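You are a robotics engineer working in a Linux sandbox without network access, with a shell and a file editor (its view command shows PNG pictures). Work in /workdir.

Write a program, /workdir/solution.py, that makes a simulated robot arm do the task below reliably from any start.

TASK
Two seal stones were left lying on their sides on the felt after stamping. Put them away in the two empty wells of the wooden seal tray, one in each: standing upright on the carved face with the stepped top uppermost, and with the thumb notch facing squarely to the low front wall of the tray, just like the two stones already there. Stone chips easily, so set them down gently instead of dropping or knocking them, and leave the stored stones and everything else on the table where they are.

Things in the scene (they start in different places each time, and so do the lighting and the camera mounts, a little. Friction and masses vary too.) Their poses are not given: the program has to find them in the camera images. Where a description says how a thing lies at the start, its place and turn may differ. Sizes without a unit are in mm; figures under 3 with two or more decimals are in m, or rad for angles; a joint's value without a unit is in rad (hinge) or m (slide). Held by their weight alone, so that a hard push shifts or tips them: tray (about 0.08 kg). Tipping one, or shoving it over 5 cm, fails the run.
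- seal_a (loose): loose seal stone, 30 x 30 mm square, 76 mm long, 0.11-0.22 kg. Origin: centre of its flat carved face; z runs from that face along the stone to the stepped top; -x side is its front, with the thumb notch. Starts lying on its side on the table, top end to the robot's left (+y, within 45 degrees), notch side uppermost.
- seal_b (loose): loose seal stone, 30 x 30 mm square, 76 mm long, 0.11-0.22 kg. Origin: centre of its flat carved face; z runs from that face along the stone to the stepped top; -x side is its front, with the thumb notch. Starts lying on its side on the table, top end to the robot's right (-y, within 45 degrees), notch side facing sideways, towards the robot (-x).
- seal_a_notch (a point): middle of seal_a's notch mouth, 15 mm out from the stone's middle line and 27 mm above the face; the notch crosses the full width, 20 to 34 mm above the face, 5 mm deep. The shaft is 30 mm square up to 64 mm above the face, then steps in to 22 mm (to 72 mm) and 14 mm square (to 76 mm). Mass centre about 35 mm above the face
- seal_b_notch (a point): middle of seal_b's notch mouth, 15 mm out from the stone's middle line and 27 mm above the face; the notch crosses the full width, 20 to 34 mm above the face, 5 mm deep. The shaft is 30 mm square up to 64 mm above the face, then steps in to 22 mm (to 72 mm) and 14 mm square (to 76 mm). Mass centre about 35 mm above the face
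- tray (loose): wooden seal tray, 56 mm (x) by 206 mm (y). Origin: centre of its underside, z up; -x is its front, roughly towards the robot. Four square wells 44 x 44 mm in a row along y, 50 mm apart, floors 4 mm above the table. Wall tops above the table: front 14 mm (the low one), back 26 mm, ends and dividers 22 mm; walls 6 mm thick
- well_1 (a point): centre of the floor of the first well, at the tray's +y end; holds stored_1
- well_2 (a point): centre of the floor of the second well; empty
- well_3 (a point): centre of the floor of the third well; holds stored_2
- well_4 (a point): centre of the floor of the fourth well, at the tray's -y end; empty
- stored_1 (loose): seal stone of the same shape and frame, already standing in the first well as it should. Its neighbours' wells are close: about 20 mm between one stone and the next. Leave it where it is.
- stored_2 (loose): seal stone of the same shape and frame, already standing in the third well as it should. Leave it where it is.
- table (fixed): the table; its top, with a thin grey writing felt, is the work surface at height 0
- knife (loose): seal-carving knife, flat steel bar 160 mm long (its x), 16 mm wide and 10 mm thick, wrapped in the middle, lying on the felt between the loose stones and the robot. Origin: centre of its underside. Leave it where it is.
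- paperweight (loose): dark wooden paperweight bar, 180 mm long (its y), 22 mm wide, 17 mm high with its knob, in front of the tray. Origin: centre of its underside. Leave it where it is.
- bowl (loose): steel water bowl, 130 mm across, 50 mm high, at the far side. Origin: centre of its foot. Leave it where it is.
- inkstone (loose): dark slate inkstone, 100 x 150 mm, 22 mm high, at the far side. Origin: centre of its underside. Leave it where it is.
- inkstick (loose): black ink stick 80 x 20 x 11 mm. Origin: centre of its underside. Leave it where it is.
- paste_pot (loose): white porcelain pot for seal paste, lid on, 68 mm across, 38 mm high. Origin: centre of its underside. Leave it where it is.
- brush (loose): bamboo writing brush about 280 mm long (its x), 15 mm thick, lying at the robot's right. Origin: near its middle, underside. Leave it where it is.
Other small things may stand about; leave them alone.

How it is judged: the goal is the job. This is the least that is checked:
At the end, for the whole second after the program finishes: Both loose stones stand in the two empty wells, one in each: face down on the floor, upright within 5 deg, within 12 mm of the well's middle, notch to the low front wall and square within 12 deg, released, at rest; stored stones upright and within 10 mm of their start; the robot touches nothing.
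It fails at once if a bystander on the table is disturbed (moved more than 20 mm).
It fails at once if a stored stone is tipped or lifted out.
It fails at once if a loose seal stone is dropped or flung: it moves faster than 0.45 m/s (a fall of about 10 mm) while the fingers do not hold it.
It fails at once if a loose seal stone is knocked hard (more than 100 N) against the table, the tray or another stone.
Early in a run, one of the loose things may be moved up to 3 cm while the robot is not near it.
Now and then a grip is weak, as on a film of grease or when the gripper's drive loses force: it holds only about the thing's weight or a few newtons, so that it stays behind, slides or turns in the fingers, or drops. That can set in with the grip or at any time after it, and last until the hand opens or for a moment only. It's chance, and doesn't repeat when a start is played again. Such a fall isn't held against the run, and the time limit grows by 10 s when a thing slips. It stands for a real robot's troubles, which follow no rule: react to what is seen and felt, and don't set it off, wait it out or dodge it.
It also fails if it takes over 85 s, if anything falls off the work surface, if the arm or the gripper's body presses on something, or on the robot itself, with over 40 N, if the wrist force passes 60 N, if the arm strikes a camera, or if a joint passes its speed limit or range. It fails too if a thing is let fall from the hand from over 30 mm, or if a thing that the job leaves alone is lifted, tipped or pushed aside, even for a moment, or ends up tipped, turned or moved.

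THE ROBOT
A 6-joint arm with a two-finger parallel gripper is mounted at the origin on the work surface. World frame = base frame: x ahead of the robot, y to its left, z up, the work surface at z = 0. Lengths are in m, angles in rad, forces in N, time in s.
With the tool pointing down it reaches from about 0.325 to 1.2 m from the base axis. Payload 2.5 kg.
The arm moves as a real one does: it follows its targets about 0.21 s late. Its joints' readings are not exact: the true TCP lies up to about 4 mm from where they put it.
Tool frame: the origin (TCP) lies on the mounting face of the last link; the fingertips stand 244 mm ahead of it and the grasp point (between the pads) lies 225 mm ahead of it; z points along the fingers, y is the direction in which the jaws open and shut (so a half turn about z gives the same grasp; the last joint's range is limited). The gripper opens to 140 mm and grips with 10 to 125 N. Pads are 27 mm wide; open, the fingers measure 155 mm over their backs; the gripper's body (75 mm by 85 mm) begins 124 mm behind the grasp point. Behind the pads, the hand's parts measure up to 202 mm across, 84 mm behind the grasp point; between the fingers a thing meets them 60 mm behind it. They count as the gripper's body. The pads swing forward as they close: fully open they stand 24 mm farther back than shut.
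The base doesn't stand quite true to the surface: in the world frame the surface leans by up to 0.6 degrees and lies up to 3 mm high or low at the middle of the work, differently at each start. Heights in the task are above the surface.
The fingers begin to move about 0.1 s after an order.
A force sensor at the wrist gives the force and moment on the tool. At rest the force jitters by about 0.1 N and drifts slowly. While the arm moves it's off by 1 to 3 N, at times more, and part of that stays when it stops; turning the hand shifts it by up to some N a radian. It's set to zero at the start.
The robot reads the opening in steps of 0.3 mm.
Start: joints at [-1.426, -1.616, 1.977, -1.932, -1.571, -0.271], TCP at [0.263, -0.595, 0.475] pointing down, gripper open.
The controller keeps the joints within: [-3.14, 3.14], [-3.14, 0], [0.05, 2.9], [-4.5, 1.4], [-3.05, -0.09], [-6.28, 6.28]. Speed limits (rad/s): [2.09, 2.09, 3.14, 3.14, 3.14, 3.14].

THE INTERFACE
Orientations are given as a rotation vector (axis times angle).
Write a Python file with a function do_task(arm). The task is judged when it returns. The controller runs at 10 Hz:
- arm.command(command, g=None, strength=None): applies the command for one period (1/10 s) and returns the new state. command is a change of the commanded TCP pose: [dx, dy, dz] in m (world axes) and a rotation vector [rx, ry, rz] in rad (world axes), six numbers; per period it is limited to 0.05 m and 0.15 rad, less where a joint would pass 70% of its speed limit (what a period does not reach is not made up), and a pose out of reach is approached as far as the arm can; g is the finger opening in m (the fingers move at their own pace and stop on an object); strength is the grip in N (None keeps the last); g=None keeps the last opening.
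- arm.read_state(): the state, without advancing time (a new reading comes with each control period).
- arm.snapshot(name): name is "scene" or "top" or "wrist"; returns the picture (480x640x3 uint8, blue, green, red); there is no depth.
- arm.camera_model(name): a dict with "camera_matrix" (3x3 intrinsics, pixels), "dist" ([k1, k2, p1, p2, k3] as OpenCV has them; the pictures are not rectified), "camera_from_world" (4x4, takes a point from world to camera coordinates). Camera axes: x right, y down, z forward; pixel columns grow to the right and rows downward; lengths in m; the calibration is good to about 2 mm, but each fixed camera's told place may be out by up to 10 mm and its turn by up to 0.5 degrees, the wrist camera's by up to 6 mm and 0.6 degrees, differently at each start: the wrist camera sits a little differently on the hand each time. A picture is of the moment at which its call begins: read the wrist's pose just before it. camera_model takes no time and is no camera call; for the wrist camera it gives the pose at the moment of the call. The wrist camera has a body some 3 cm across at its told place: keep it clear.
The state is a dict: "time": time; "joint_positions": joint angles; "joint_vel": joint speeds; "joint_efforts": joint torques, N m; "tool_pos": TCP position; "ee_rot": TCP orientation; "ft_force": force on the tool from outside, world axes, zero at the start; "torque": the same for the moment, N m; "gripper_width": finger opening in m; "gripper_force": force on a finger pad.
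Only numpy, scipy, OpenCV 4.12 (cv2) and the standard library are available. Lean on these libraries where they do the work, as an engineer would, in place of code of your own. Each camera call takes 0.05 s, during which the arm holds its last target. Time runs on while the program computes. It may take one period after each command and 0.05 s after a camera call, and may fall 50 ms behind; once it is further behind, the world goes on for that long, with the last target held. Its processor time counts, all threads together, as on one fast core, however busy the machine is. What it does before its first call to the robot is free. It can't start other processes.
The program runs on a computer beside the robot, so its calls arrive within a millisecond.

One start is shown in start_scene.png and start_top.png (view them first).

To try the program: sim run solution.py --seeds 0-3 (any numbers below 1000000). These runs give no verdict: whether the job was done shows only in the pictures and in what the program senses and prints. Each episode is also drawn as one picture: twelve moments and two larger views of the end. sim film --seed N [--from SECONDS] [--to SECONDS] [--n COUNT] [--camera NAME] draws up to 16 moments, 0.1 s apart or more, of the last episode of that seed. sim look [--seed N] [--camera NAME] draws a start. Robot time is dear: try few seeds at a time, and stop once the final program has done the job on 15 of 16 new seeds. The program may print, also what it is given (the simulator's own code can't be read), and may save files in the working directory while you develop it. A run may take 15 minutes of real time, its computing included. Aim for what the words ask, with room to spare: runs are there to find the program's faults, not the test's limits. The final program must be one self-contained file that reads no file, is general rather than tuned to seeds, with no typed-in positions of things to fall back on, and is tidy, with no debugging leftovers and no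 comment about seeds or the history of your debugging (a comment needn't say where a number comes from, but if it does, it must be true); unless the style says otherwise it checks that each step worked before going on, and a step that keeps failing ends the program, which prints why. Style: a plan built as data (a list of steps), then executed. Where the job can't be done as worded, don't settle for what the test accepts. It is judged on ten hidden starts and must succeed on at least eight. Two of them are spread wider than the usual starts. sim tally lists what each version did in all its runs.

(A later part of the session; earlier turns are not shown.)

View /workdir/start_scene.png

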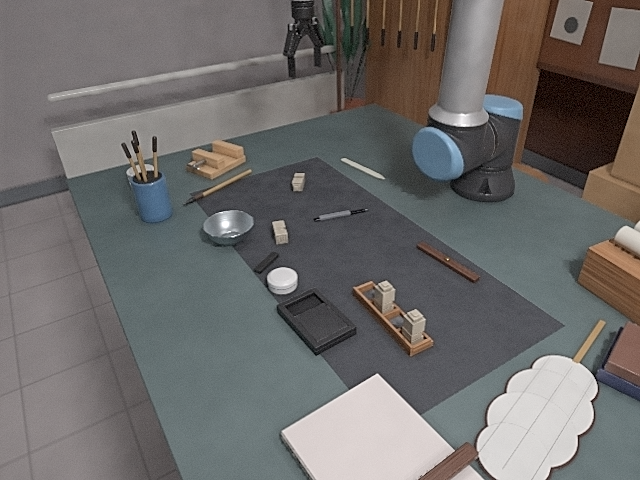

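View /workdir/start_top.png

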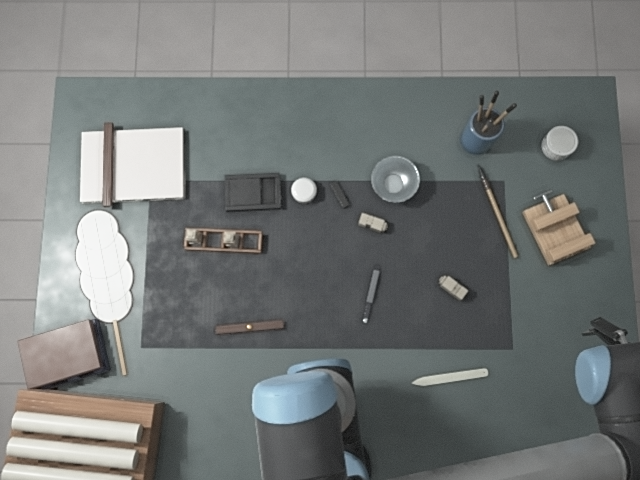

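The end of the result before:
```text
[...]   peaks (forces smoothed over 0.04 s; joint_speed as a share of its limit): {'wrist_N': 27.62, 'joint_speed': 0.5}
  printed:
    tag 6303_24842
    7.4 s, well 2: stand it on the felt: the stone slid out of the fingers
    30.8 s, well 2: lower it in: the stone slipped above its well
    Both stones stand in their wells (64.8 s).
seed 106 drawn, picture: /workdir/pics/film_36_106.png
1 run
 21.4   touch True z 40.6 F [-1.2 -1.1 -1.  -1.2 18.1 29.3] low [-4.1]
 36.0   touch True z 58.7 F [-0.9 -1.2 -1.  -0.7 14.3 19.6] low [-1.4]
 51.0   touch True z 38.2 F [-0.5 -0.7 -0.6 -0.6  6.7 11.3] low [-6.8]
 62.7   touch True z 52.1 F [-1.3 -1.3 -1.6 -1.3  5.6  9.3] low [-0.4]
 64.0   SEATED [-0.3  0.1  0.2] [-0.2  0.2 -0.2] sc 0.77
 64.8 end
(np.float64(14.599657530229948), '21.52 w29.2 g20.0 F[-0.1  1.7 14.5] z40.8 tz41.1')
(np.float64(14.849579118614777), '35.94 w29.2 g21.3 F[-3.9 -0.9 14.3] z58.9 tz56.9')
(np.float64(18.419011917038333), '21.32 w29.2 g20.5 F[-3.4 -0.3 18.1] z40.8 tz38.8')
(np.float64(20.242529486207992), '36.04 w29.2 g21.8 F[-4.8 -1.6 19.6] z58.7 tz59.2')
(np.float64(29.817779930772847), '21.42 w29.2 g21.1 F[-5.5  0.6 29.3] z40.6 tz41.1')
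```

```bash
cd /workdir && sed -n '1,/SEATED/p' d/6303_24842.txt | cut -c1-130; awk '$1>19.5 && $1<21.8' d/6303_24842.t; sim tally | tail -2
```

View /workdir/d/6303_24842_front.png

```text
  0.0 calibrate
  0.0   mount [  65.8    2.8 -200.9] sc 0.71
  0.0 survey
  0.0   survey [582. 218.] -5 [(array([545.,  46.]), 49), (array([ 536. , -337.1]), -72)]
  0.0 find
  3.1   rest [541.6  49.8  11.3] lean 90.1 low -3.6 sc 0.94 d 5.9 a 0.3 [8. 2. 0. 2.]
  3.1 take
  4.0   rest [541.9  50.5  12.7] lean 90.3 low -2.3 sc 0.89 d 1.7 a 0.4 [16.  4.  0.  4.]
  6.5   held [-1.7 -0.  14.9] pitch -57.3 lean 90.6 low 17.5 sc 0.92  [23.5  5.9  0.   5.5]
  6.5 stand_up
  7.4   FAILED the stone slid out of the fingers
  7.4 recover
  8.2 find
  8.2 search
  9.0   tray [579.9 222.1  -5.4] [-3.4 -0.1  0. ] sc 0.81 True
 10.2   rest [552.1  59.8  10.7] lean 90.2 low -4.2 sc 1.00 d 0.4 a 0.2 [31.5  7.9  0.   7.5]
 10.2 take
 11.2   rest [552.6  60.5  12.8] lean 90.5 low -2.2 sc 0.93 d 2.3 a 0.3 [39.5  9.9  0.   9.5]
 14.6   held [-1.7 -0.1 15.1] pitch -57.0 lean 90.5 low 17.6 sc 0.92  [44.1 11.5  0.   8.6]
 14.6 stand_up
 17.1   held [-1.7 -0.1 15.1] pitch -57.0 lean 0.3 low 27.5 sc 0.74 SLIP [44.1 11.5  0.   8.6]
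 21.4   touch True z 40.6 F [-1.2 -1.1 -1.  -1.2 18.1 29.3] low [-4.1]
 22.3 grip_from_above
 22.3 take
 24.3   rest [553.9  12.7  34. ] lean 0.1 low -3.9 sc 0.78 d 2.8 a 1.7 [44.1 11.5  0.   8.6]
 26.9   held [ 0.   0.1 13.7] pitch -0.1 lean 0.3 low 16.5 sc 0.88  [44.1 11.5  0.   8.6]
 26.9 bring_to_well
 28.4   held [-0.2  0.2 14.2] pitch -0.1 lean 0.2 low 43.3 sc 0.91  [44.1 11.5  0.   8.6]
 28.4   tray [578.4 223.9  -3.7] [-2.9  0.  -0. ] sc 0.81 True
 30.8 seat
 30.8   held [ 0.4  0.  21.8] pitch -1.6 lean 1.5 low 36.1 sc 0.72 SLIP [44.1 11.5  0.   8.6]
 30.8   tray [578.  223.6  -3.7] [-2.6  0.   0. ] sc 0.88 True
 30.8   FAILED the stone slipped above its well
 30.8 recover
 31.1   held [ 0.4  0.  21.8] pitch -1.7 lean 1.6 low 36.0 sc 0.74 SLIP [44.1 11.5  0.   8.6]
 36.0   touch True z 58.7 F [-0.9 -1.2 -1.  -0.7 14.3 19.6] low [-1.4]
 36.8 find
 36.8 search
 37.5   tray [577.4 223.5  -3.9] [-2.7  0.   0.1] sc 0.86 True
 38.2   rest [579.6 250.9  38. ] lean 0.3 low 0.0 sc 0.81 d 0.5 a 2.0 [44.1 11.5  0.   8.6]
 38.2 find
 40.8   rest [ 539.2 -353.6    8.2] lean 90.2 low -6.7 sc 0.83 d 17.9 a 0.4 [ 2.   0.  -1.7 -3.2]
 40.8 take
 41.9   rest [ 540.1 -354.4   10.9] lean 89.9 low -4.0 sc 0.84 d 2.8 a 0.4 [ 4.   0.  -3.2 -5.2]
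 44.4   held [-3.3  0.  14.6] pitch -49.7 lean 89.5 low 15.9 sc 0.81  [ 6.   0.  -4.8 -8.7]
 44.4 stand_up
 46.4   held [-3.5  0.2 14.8] pitch -49.5 lean 0.4 low 25.6 sc 0.76  [ 6.   0.  -4.8 -8.7]
 51.0   touch True z 38.2 F [-0.5 -0.7 -0.6 -0.6  6.7 11.3] low [-6.8]
 51.4 grip_from_above
 51.4 take
 52.8   rest [ 539.7 -354.1   31.4] lean 0.3 low -6.6 sc 0.84 d 1.9 a 0.5 [ 6.   0.  -4.8 -8.7]
 55.3   held [-0.2  0.1 13.9] pitch -0.5 lean 0.9 low 13.4 sc 0.90  [ 6.   0.  -4.8 -8.7]
 55.3 bring_to_well
 57.9   held [-0.3  0.1 14.3] pitch -0.5 lean 0.1 low 43.4 sc 0.89  [ 6.   0.  -4.8 -8.7]
 57.9   tray [578.3 223.9  -3.5] [-2.8  0.   0. ] sc 0.85 True
 59.1 seat
 59.1   held [-0.4  0.1 14.5] pitch -0.4 lean 0.0 low 44.1 sc 0.90  [ 6.   0.  -4.8 -8.7]
 59.1   tray [578.2 223.9  -3.5] [-2.8  0.   0. ] sc 0.91 True
 62.7   touch True z 52.1 F [-1.3 -1.3 -1.6 -1.3  5.6  9.3] low [-0.4]
 62.9 check_seated
 64.0   tray [577.8 223.7  -3.6] [-2.7  0.   0.1] sc 0.86 True
 64.0   SEATED [-0.3  0.1  0.2] [-0.2  0.2 -0.2] sc 0.77
19.52 w29.2 g19.4 F[ 0.5 -0.5 -1.1] z54.7 tz53.2
19.62 w29.2 g19.4 F[ 0.2 -0.8 -1.2] z53.9 tz52.4
19.72 w29.2 g19.4 F[ 0.  -0.9 -0.7] z53.1 tz51.6
19.82 w29.2 g19.4 F[ 0.5 -0.9 -0.8] z52.3 tz50.8
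19.92 w29.2 g19.4 F[ 0.2 -0.8 -0.3] z51.6 tz50.0
20.02 w29.2 g19.4 F[ 0.2 -0.4 -0.8] z50.7 tz49.2
20.12 w29.2 g19.4 F[ 0.4 -0.9 -0.8] z50.0 tz48.4
20.22 w29.2 g19.4 F[ 0.3 -0.9 -0.9] z49.1 tz47.6
20.32 w29.2 g19.4 F[ 0.2 -0.6 -1. ] z48.4 tz46.8
20.42 w29.2 g19.4 F[ 0.5 -0.5 -0.9] z47.5 tz46.0
20.52 w29.2 g19.4 F[ 0.3 -0.6 -0.8] z46.8 tz45.2
20.62 w29.2 g19.4 F[ 0.1 -0.6 -1.1] z46.0 tz44.4
20.72 w29.2 g19.4 F[-0.  -0.8 -1. ] z45.1 tz43.6
20.82 w29.2 g19.4 F[ 0.6 -0.5 -0.9] z44.3 tz42.8
20.92 w29.2 g19.4 F[ 0.3 -0.8 -1.2] z43.6 tz42.0
21.02 w29.2 g19.4 F[ 0.2 -0.4 -1.1] z42.8 tz41.2
21.12 w29.2 g19.4 F[ 0.1 -0.7 -1. ] z42.0 tz40.4
21.22 w29.2 g19.4 F[ 0.7 -0.4 -1.2] z41.2 tz39.6
21.32 w29.2 g20.5 F[-3.4 -0.3 18.1] z40.8 tz38.8
21.42 w29.2 g21.1 F[-5.5  0.6 29.3] z40.6 tz41.1
21.52 w29.2 g20.0 F[-0.1  1.7 14.5] z40.8 tz41.1
21.62 w51.5 g0.0 F[ 0.2 -0.5  0.6] z40.7 tz41.1
21.72 w74.9 g0.0 F[ 0.3 -0.7  0.7] z40.9 tz41.1
version 15, dev.py: 1 runs, on seeds 106; peak wrist force 28 N, highest fall 0 mm, largest shift of a thing to be left alone 0 mm
The program as it stands hasn't run.
```

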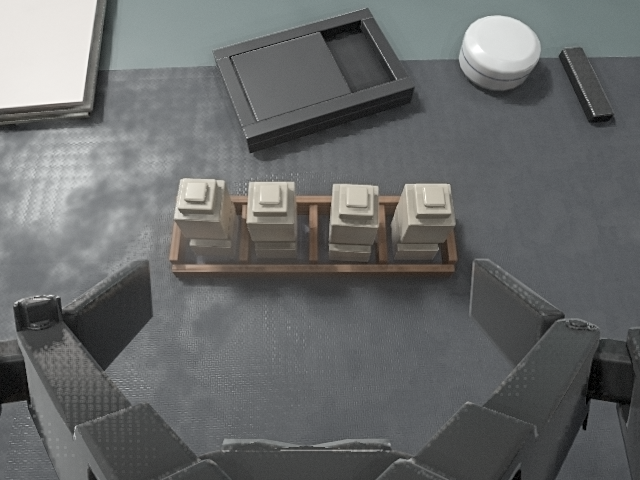

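```bash
cd /workdir && md5sum solution.py && sim run solution.py --seeds 200-205 | grep -v drawn; sim tally | tail -1
```

```text
3aa1336a2f7a609783b5c75eb2014086  solution.py
seed 200: ran (53.46 s, 1.16 s of it while the program computed)
  peaks (forces smoothed over 0.04 s; joint_speed as a share of its limit): {'wrist_N': 10.8, 'joint_speed': 0.58}
  printed:
    Both stones stand in their wells (52.2 s).
seed 201: ran (55.01 s, 1.31 s of it while the program computed)
  peaks (forces smoothed over 0.04 s; joint_speed as a share of its limit): {'wrist_N': 14.13, 'joint_speed': 0.55}
  printed:
    Both stones stand in their wells (53.7 s).
seed 202: ran (54.78 s, 1.38 s of it while the program computed)
  peaks (forces smoothed over 0.04 s; joint_speed as a share of its limit): {'wrist_N': 11.7, 'joint_speed': 0.57}
  printed:
    Both stones stand in their wells (53.5 s).
seed 203: ran (56.13 s, 1.33 s of it while the program computed)
  peaks (forces smoothed over 0.04 s; joint_speed as a share of its limit): {'wrist_N': 11.59, 'joint_speed': 0.55}
  printed:
    Both stones stand in their wells (54.8 s).
seed 204: ran (52.33 s, 0.83 s of it while the program computed)
  peaks (forces smoothed over 0.04 s; joint_speed as a share of its limit): {'wrist_N': 11.59, 'joint_speed': 0.57}
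  printed:
    Both stones stand in their wells (51.0 s).
seed 205: ran (53.28 s, 1.18 s of it while the program computed)
  peaks (forces smoothed over 0.04 s; joint_speed as a share of its limit): {'wrist_N': 10.44, 'joint_speed': 0.55}
  printed:
    Both stones stand in their wells (52.0 s).
6 run
version 16, solution.py as it stands: 6 runs, on seeds 200-205; peak wrist force 14 N, highest fall 0 mm, largest shift of a thing to be left alone 0 mm
```

```bash
cd /workdir && sim run solution.py --seeds 206-210 | grep -v drawn; sim tally | tail -1
```

```text
seed 206: ran (55.68 s, 1.48 s of it while the program computed)
  peaks (forces smoothed over 0.04 s; joint_speed as a share of its limit): {'wrist_N': 18.91, 'joint_speed': 0.51}
  printed:
    Both stones stand in their wells (54.4 s).
seed 207: ran (54.8 s, 1.0 s of it while the program computed)
  peaks (forces smoothed over 0.04 s; joint_speed as a share of its limit): {'wrist_N': 19.55, 'joint_speed': 0.51}
  printed:
    Both stones stand in their wells (53.5 s).
seed 208: ran (58.73 s, 2.08 s of it while the program computed)
  peaks (forces smoothed over 0.04 s; joint_speed as a share of its limit): {'wrist_N': 31.95, 'joint_speed': 0.48}
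  printed:
    23.1 s, well 2: lower it in: the stone slipped above its well
    Both stones stand in their wells (57.4 s).
seed 209: ran (54.37 s, 1.37 s of it while the program computed)
  peaks (forces smoothed over 0.04 s; joint_speed as a share of its limit): {'wrist_N': 22.83, 'joint_speed': 0.57}
  printed:
    Both stones stand in their wells (53.1 s).
seed 210: ran (59.17 s, 0.97 s of it while the program computed)
  peaks (forces smoothed over 0.04 s; joint_speed as a share of its limit): {'wrist_N': 21.48, 'joint_speed': 0.57}
  printed:
    43.5 s, well 4: grip it from above: the stone slipped as it was lifted
    Both stones stand in their wells (57.9 s).
5 run
version 16, solution.py as it stands: 11 runs, on seeds 200-210; peak wrist force 32 N, highest fall 0 mm, largest shift of a thing to be left alone 0 mm
```

```bash
cd /workdir && sim run solution.py --seeds 211-215 | grep -v drawn; sim tally | tail -1; python3 - <<'E'
import cv2,glob,numpy as np
for name,seeds in (('m.png',range(200,208)),('m2.png',range(208,216))):
    t=[]
    for s in seeds:
        im=cv2.imread(glob.glob(f'pics/film_*_{s}.png')[-1])
        w=im[675:975,170:430].copy(); cv2.putText(w,str(s),(5,290),0,.8,(0,0,255),2)
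        a=cv2.resize(im[0:225,0:300],(400,300)); b=cv2.resize(im[450:675,900:1200],(400,300))
        t.append(np.hstack([a[:,40:360],b[:,40:360],w]))
    cv2.imwrite(name,np.vstack([np.hstack(t[i:i+2]) for i in range(0,8,2)]))
E
```

View /workdir/m.png

View /workdir/m2.png

```text
seed 211: ran (51.32 s, 0.92 s of it while the program computed)
  peaks (forces smoothed over 0.04 s; joint_speed as a share of its limit): {'wrist_N': 14.3, 'joint_speed': 0.54}
  printed:
    Both stones stand in their wells (50.0 s).
seed 212: ran (54.46 s, 1.46 s of it while the program computed)
  peaks (forces smoothed over 0.04 s; joint_speed as a share of its limit): {'wrist_N': 9.7, 'joint_speed': 0.49}
  printed:
    Both stones stand in their wells (53.2 s).
seed 213: ran (56.61 s, 1.41 s of it while the program computed)
  peaks (forces smoothed over 0.04 s; joint_speed as a share of its limit): {'wrist_N': 14.88, 'joint_speed': 0.53}
  printed:
    Both stones stand in their wells (55.3 s).
seed 214: ran (54.88 s, 1.07 s of it while the program computed)
  peaks (forces smoothed over 0.04 s; joint_speed as a share of its limit): {'wrist_N': 15.84, 'joint_speed': 0.58}
  printed:
    Both stones stand in their wells (53.6 s).
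seed 215: ran (61.03 s, 0.92 s of it while the program computed)
  peaks (forces smoothed over 0.04 s; joint_speed as a share of its limit): {'wrist_N': 14.48, 'joint_speed': 0.55}
  printed:
    42.4 s, well 4: grip it from above: the stone slipped as it was lifted
    Both stones stand in their wells (59.7 s).
5 run
version 16, solution.py as it stands: 16 runs, on seeds 200-215; peak wrist force 32 N, highest fall 0 mm, largest shift of a thing to be left alone 1 mm
```

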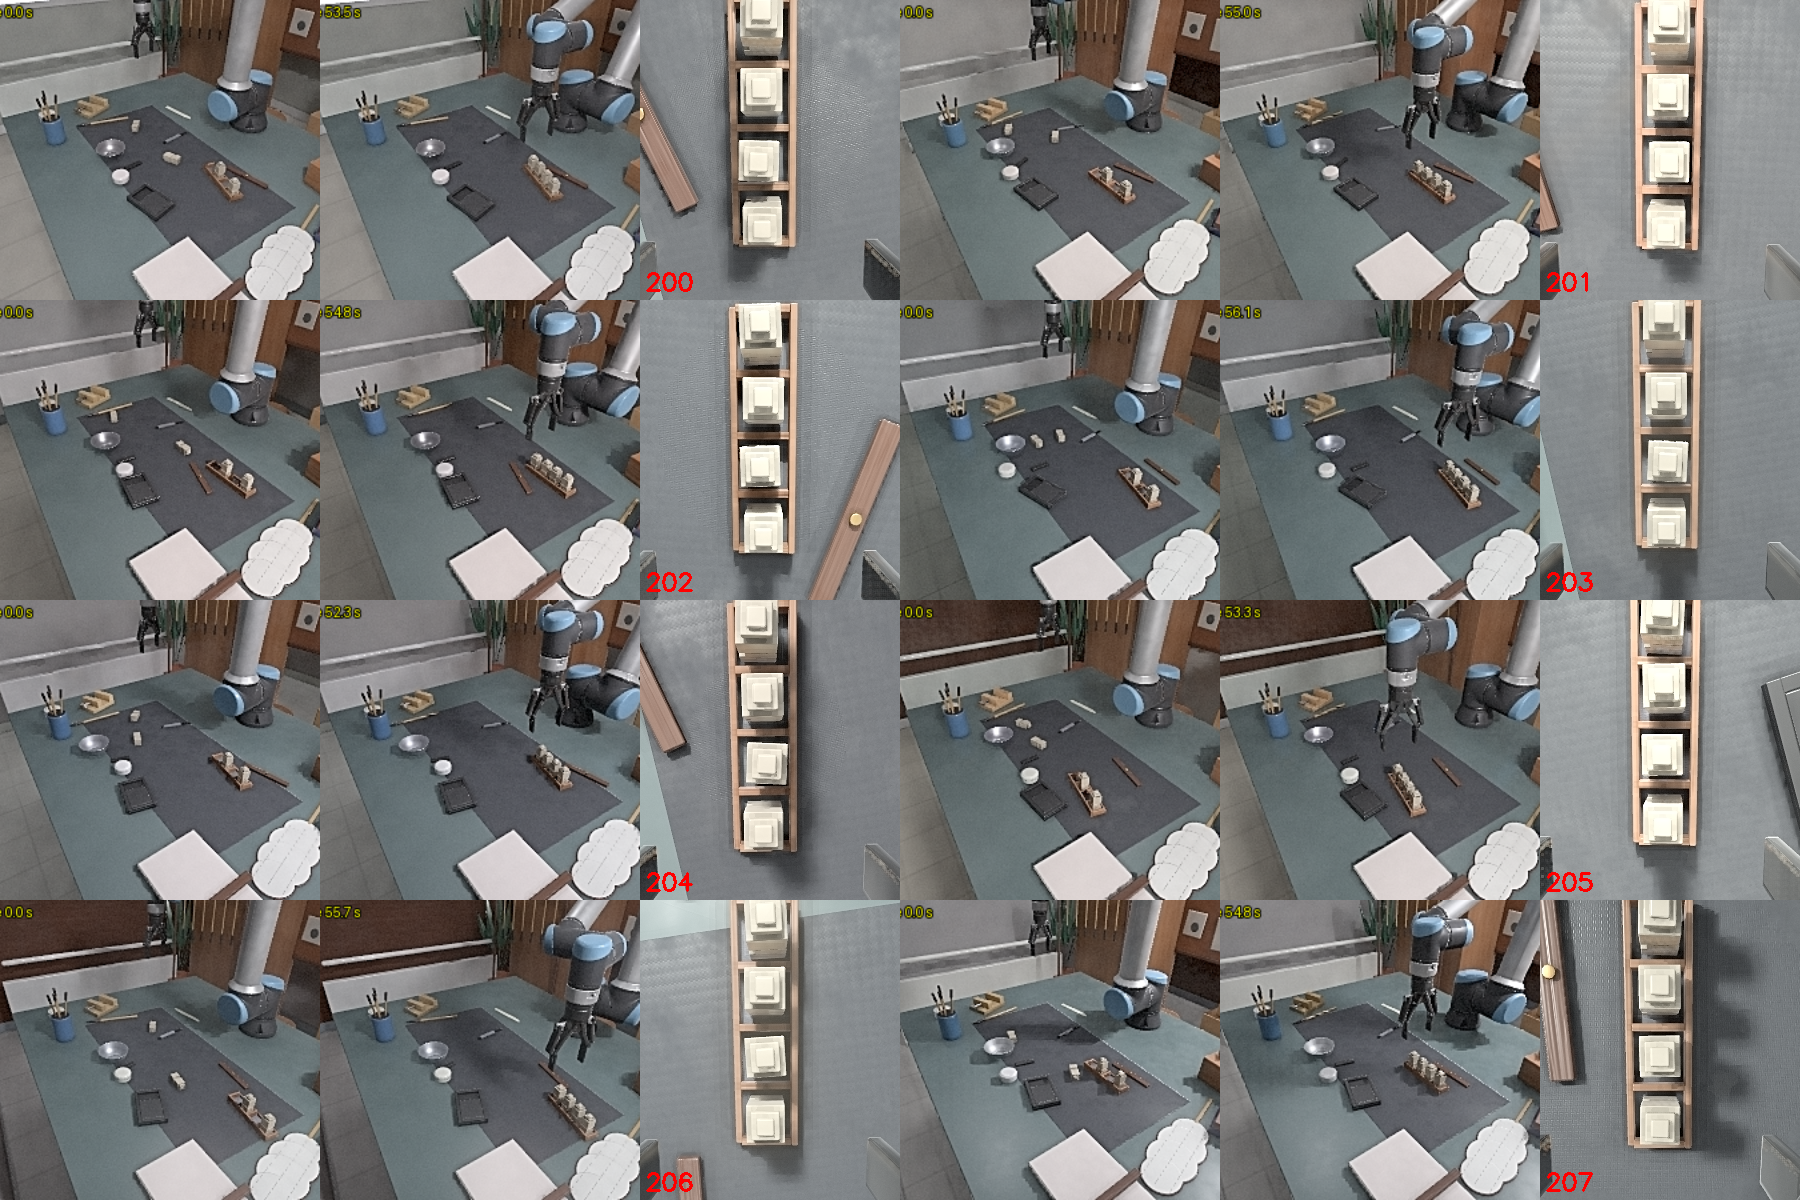

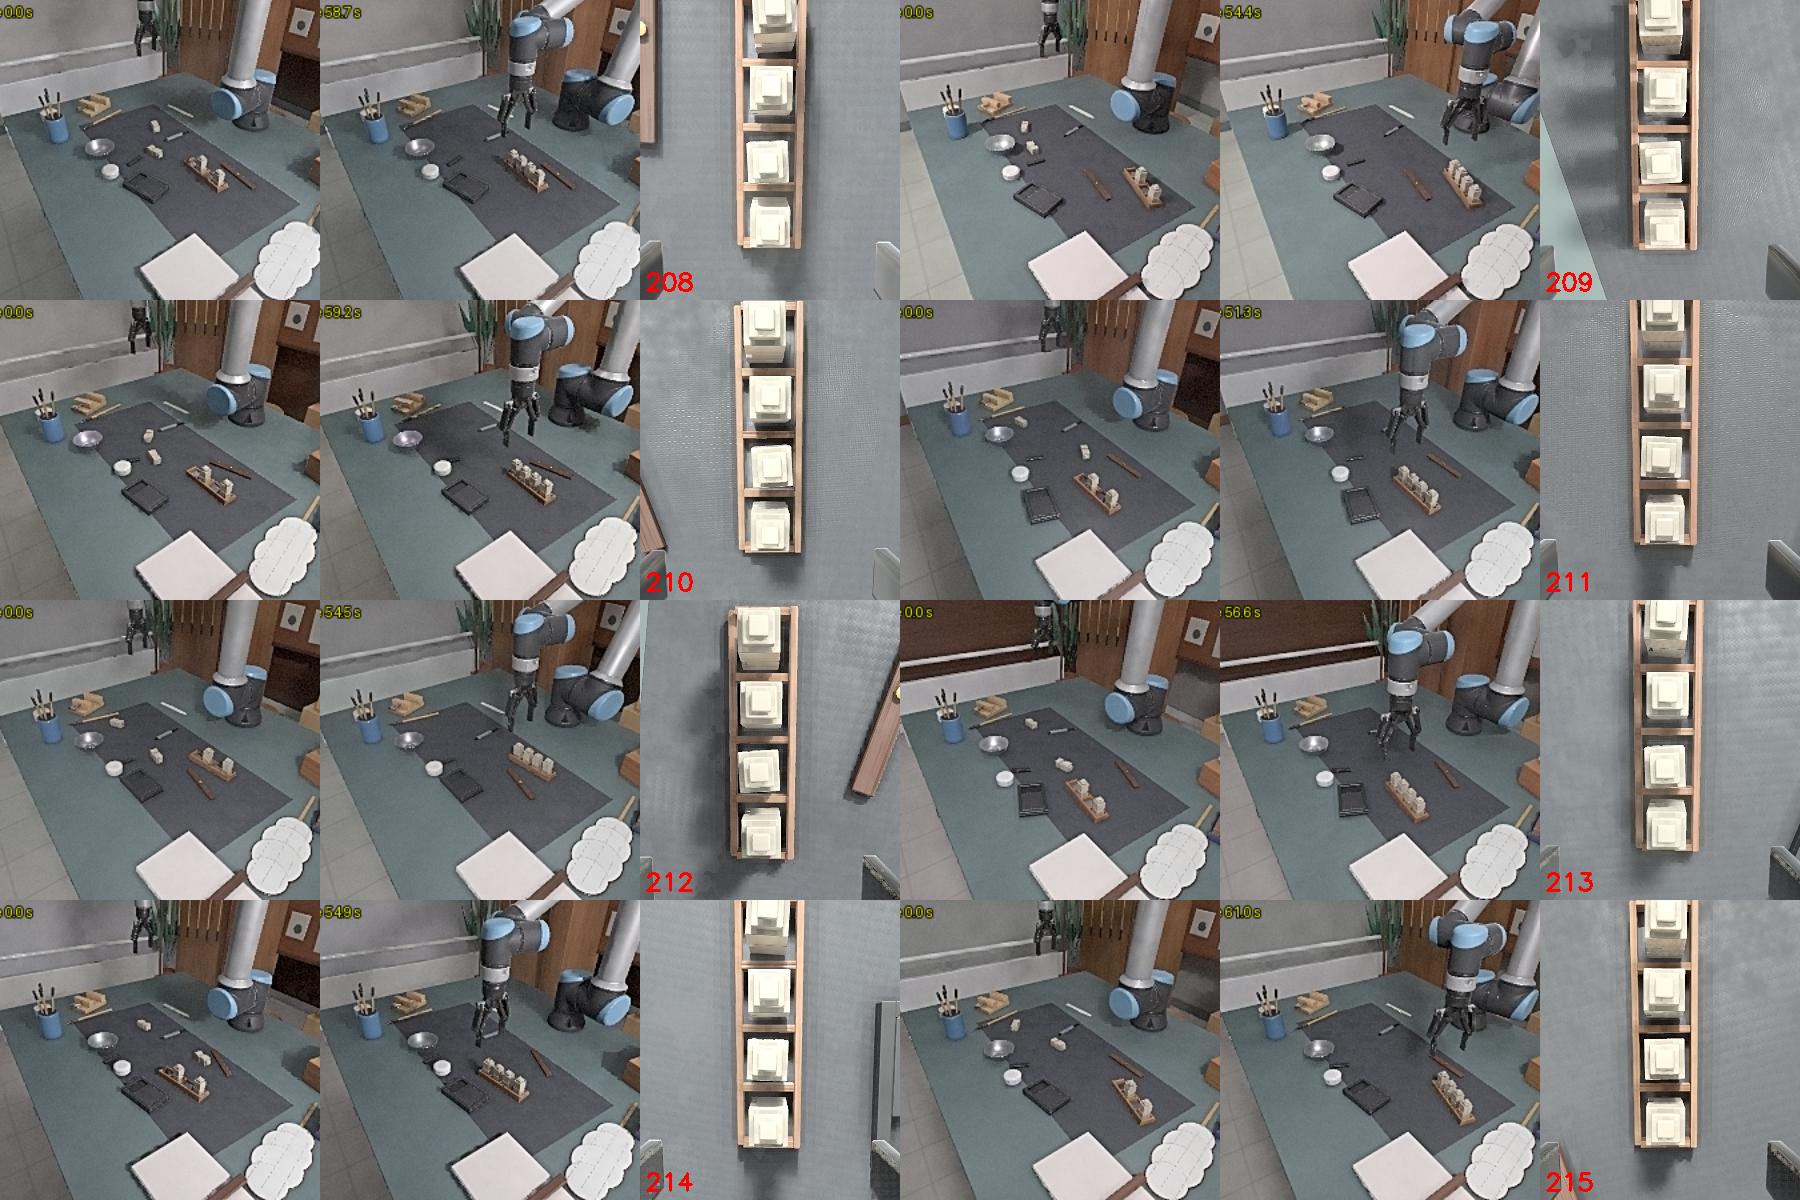

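```bash
cd /workdir && sim film --seed 214 --from 2 --to 14 --n 12 --camera wrist; sim film --seed 200 --from 20 --to 50 --n 16 --camera wrist
```

```text
picture: /workdir/pics/part_4_214.png
picture: /workdir/pics/part_5_200.png
```

View /workdir/pics/part_4_214.png

View /workdir/pics/part_5_200.png

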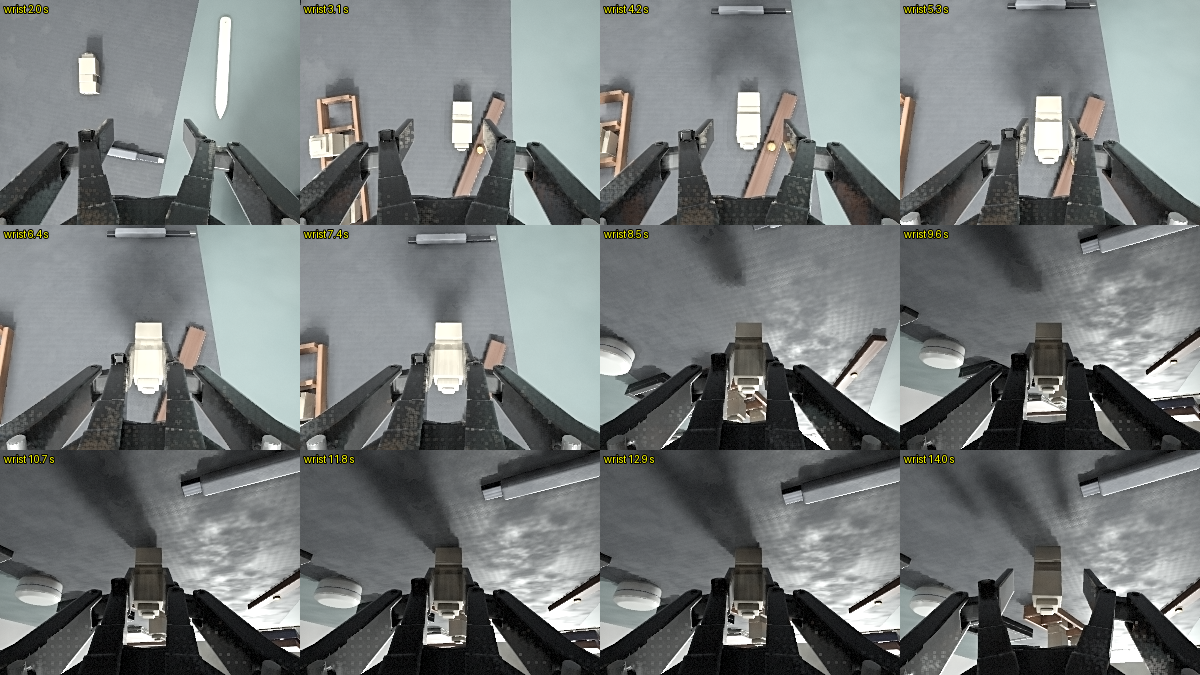

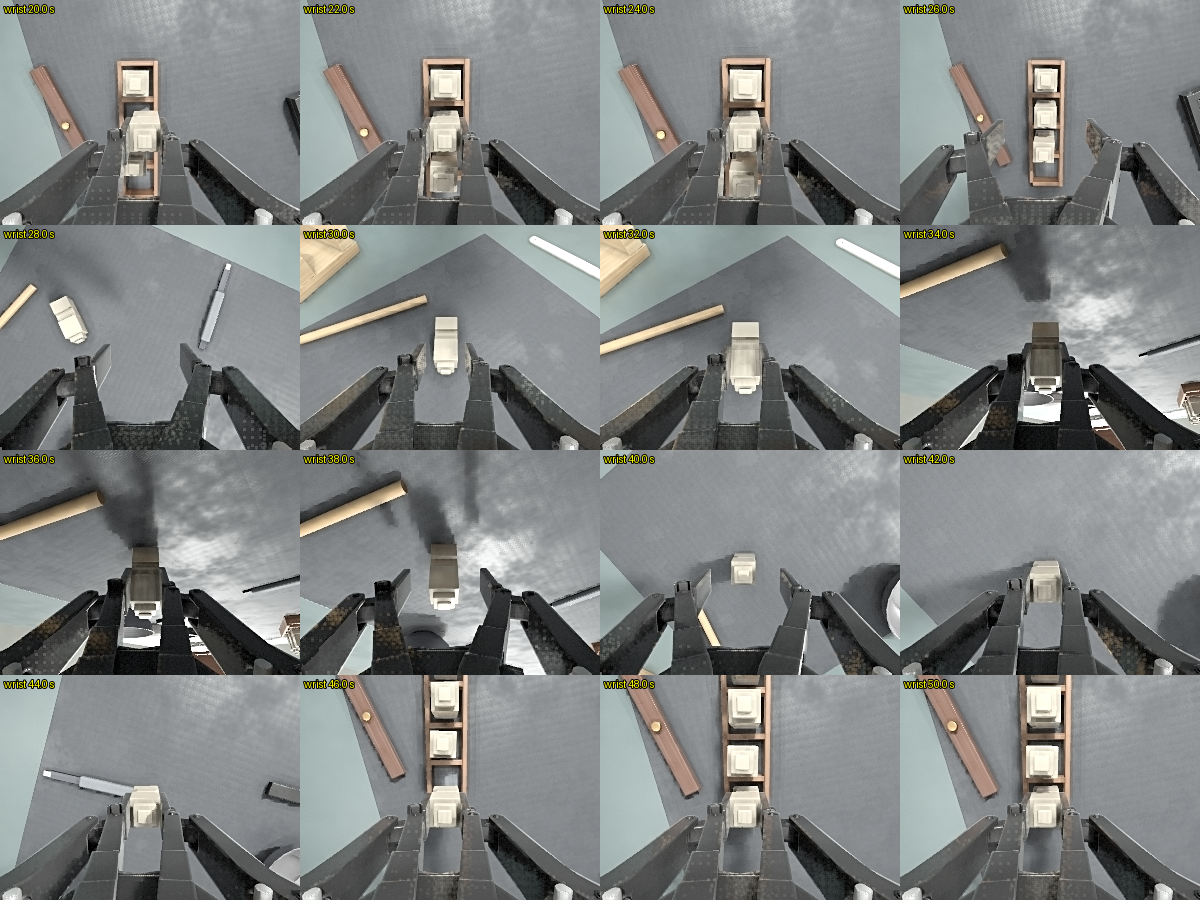

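```bash
cd /workdir && sim film --seed 214 --from 5.3 --to 7.5 --n 12 --camera wrist; md5sum solution.py; grep -nE 'seed|debug|open\(|pickle|imwrite' solution.py; sim tally | tail -16
```

View /workdir/pics/part_6_214.png

```text
picture: /workdir/pics/part_6_214.png
3aa1336a2f7a609783b5c75eb2014086  solution.py
versions 1-4: 6 runs
version 5, dev.py: 4 runs, on seeds 3-6; peak wrist force 29 N, highest fall 0 mm, largest shift of a thing to be left alone 0 mm
version 6, inject.py: 2 runs, on seeds 7-8; peak wrist force 18 N, highest fall 24 mm, largest shift of a thing to be left alone 0 mm
version 7, inject.py: 2 runs, on seeds 9-10; peak wrist force 18 N, highest fall 30 mm, largest shift of a thing to be left alone 10 mm
version 8, inject.py: 2 runs, on seeds 11-12; peak wrist force 68 N, highest fall 30 mm, largest shift of a thing to be left alone 0 mm
version 9, inject.py: 2 runs, on seeds 13-14; peak wrist force 60 N, highest fall 26 mm, largest shift of a thing to be left alone 0 mm
version 10, inject.py: 2 runs, on seeds 15-16; peak wrist force 49 N, highest fall 27 mm, largest shift of a thing to be left alone 0 mm
version 11, inject.py: 3 runs, on seeds 13-15; peak wrist force 25 N, highest fall 26 mm, largest shift of a thing to be left alone 40 mm
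version 12, dev.py: 4 runs, on seeds 100-103; peak wrist force 26 N, highest fall 0 mm, largest shift of a thing to be left alone 0 mm
version 13, inject.py: 2 runs, on seeds 14-15; peak wrist force 29 N, highest fall 31 mm, largest shift of a thing to be left alone 0 mm
version 14, solution.py: 6 runs, on seeds 104-109; peak wrist force 39 N, highest fall 0 mm, largest shift of a thing to be left alone 0 mm
version 15, dev.py: 1 runs, on seeds 106; peak wrist force 28 N, highest fall 0 mm, largest shift of a thing to be left alone 0 mm
version 16, solution.py as it stands: 16 runs, on seeds 200-215; peak wrist force 32 N, highest fall 0 mm, largest shift of a thing to be left alone 1 mm
```

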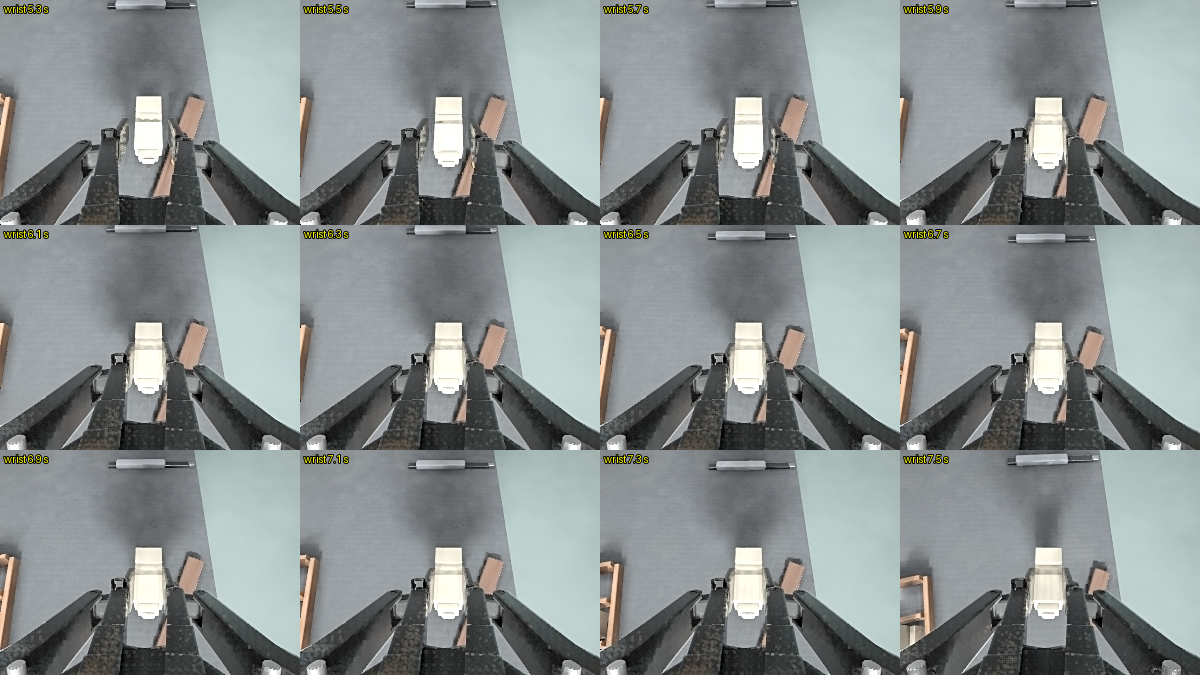

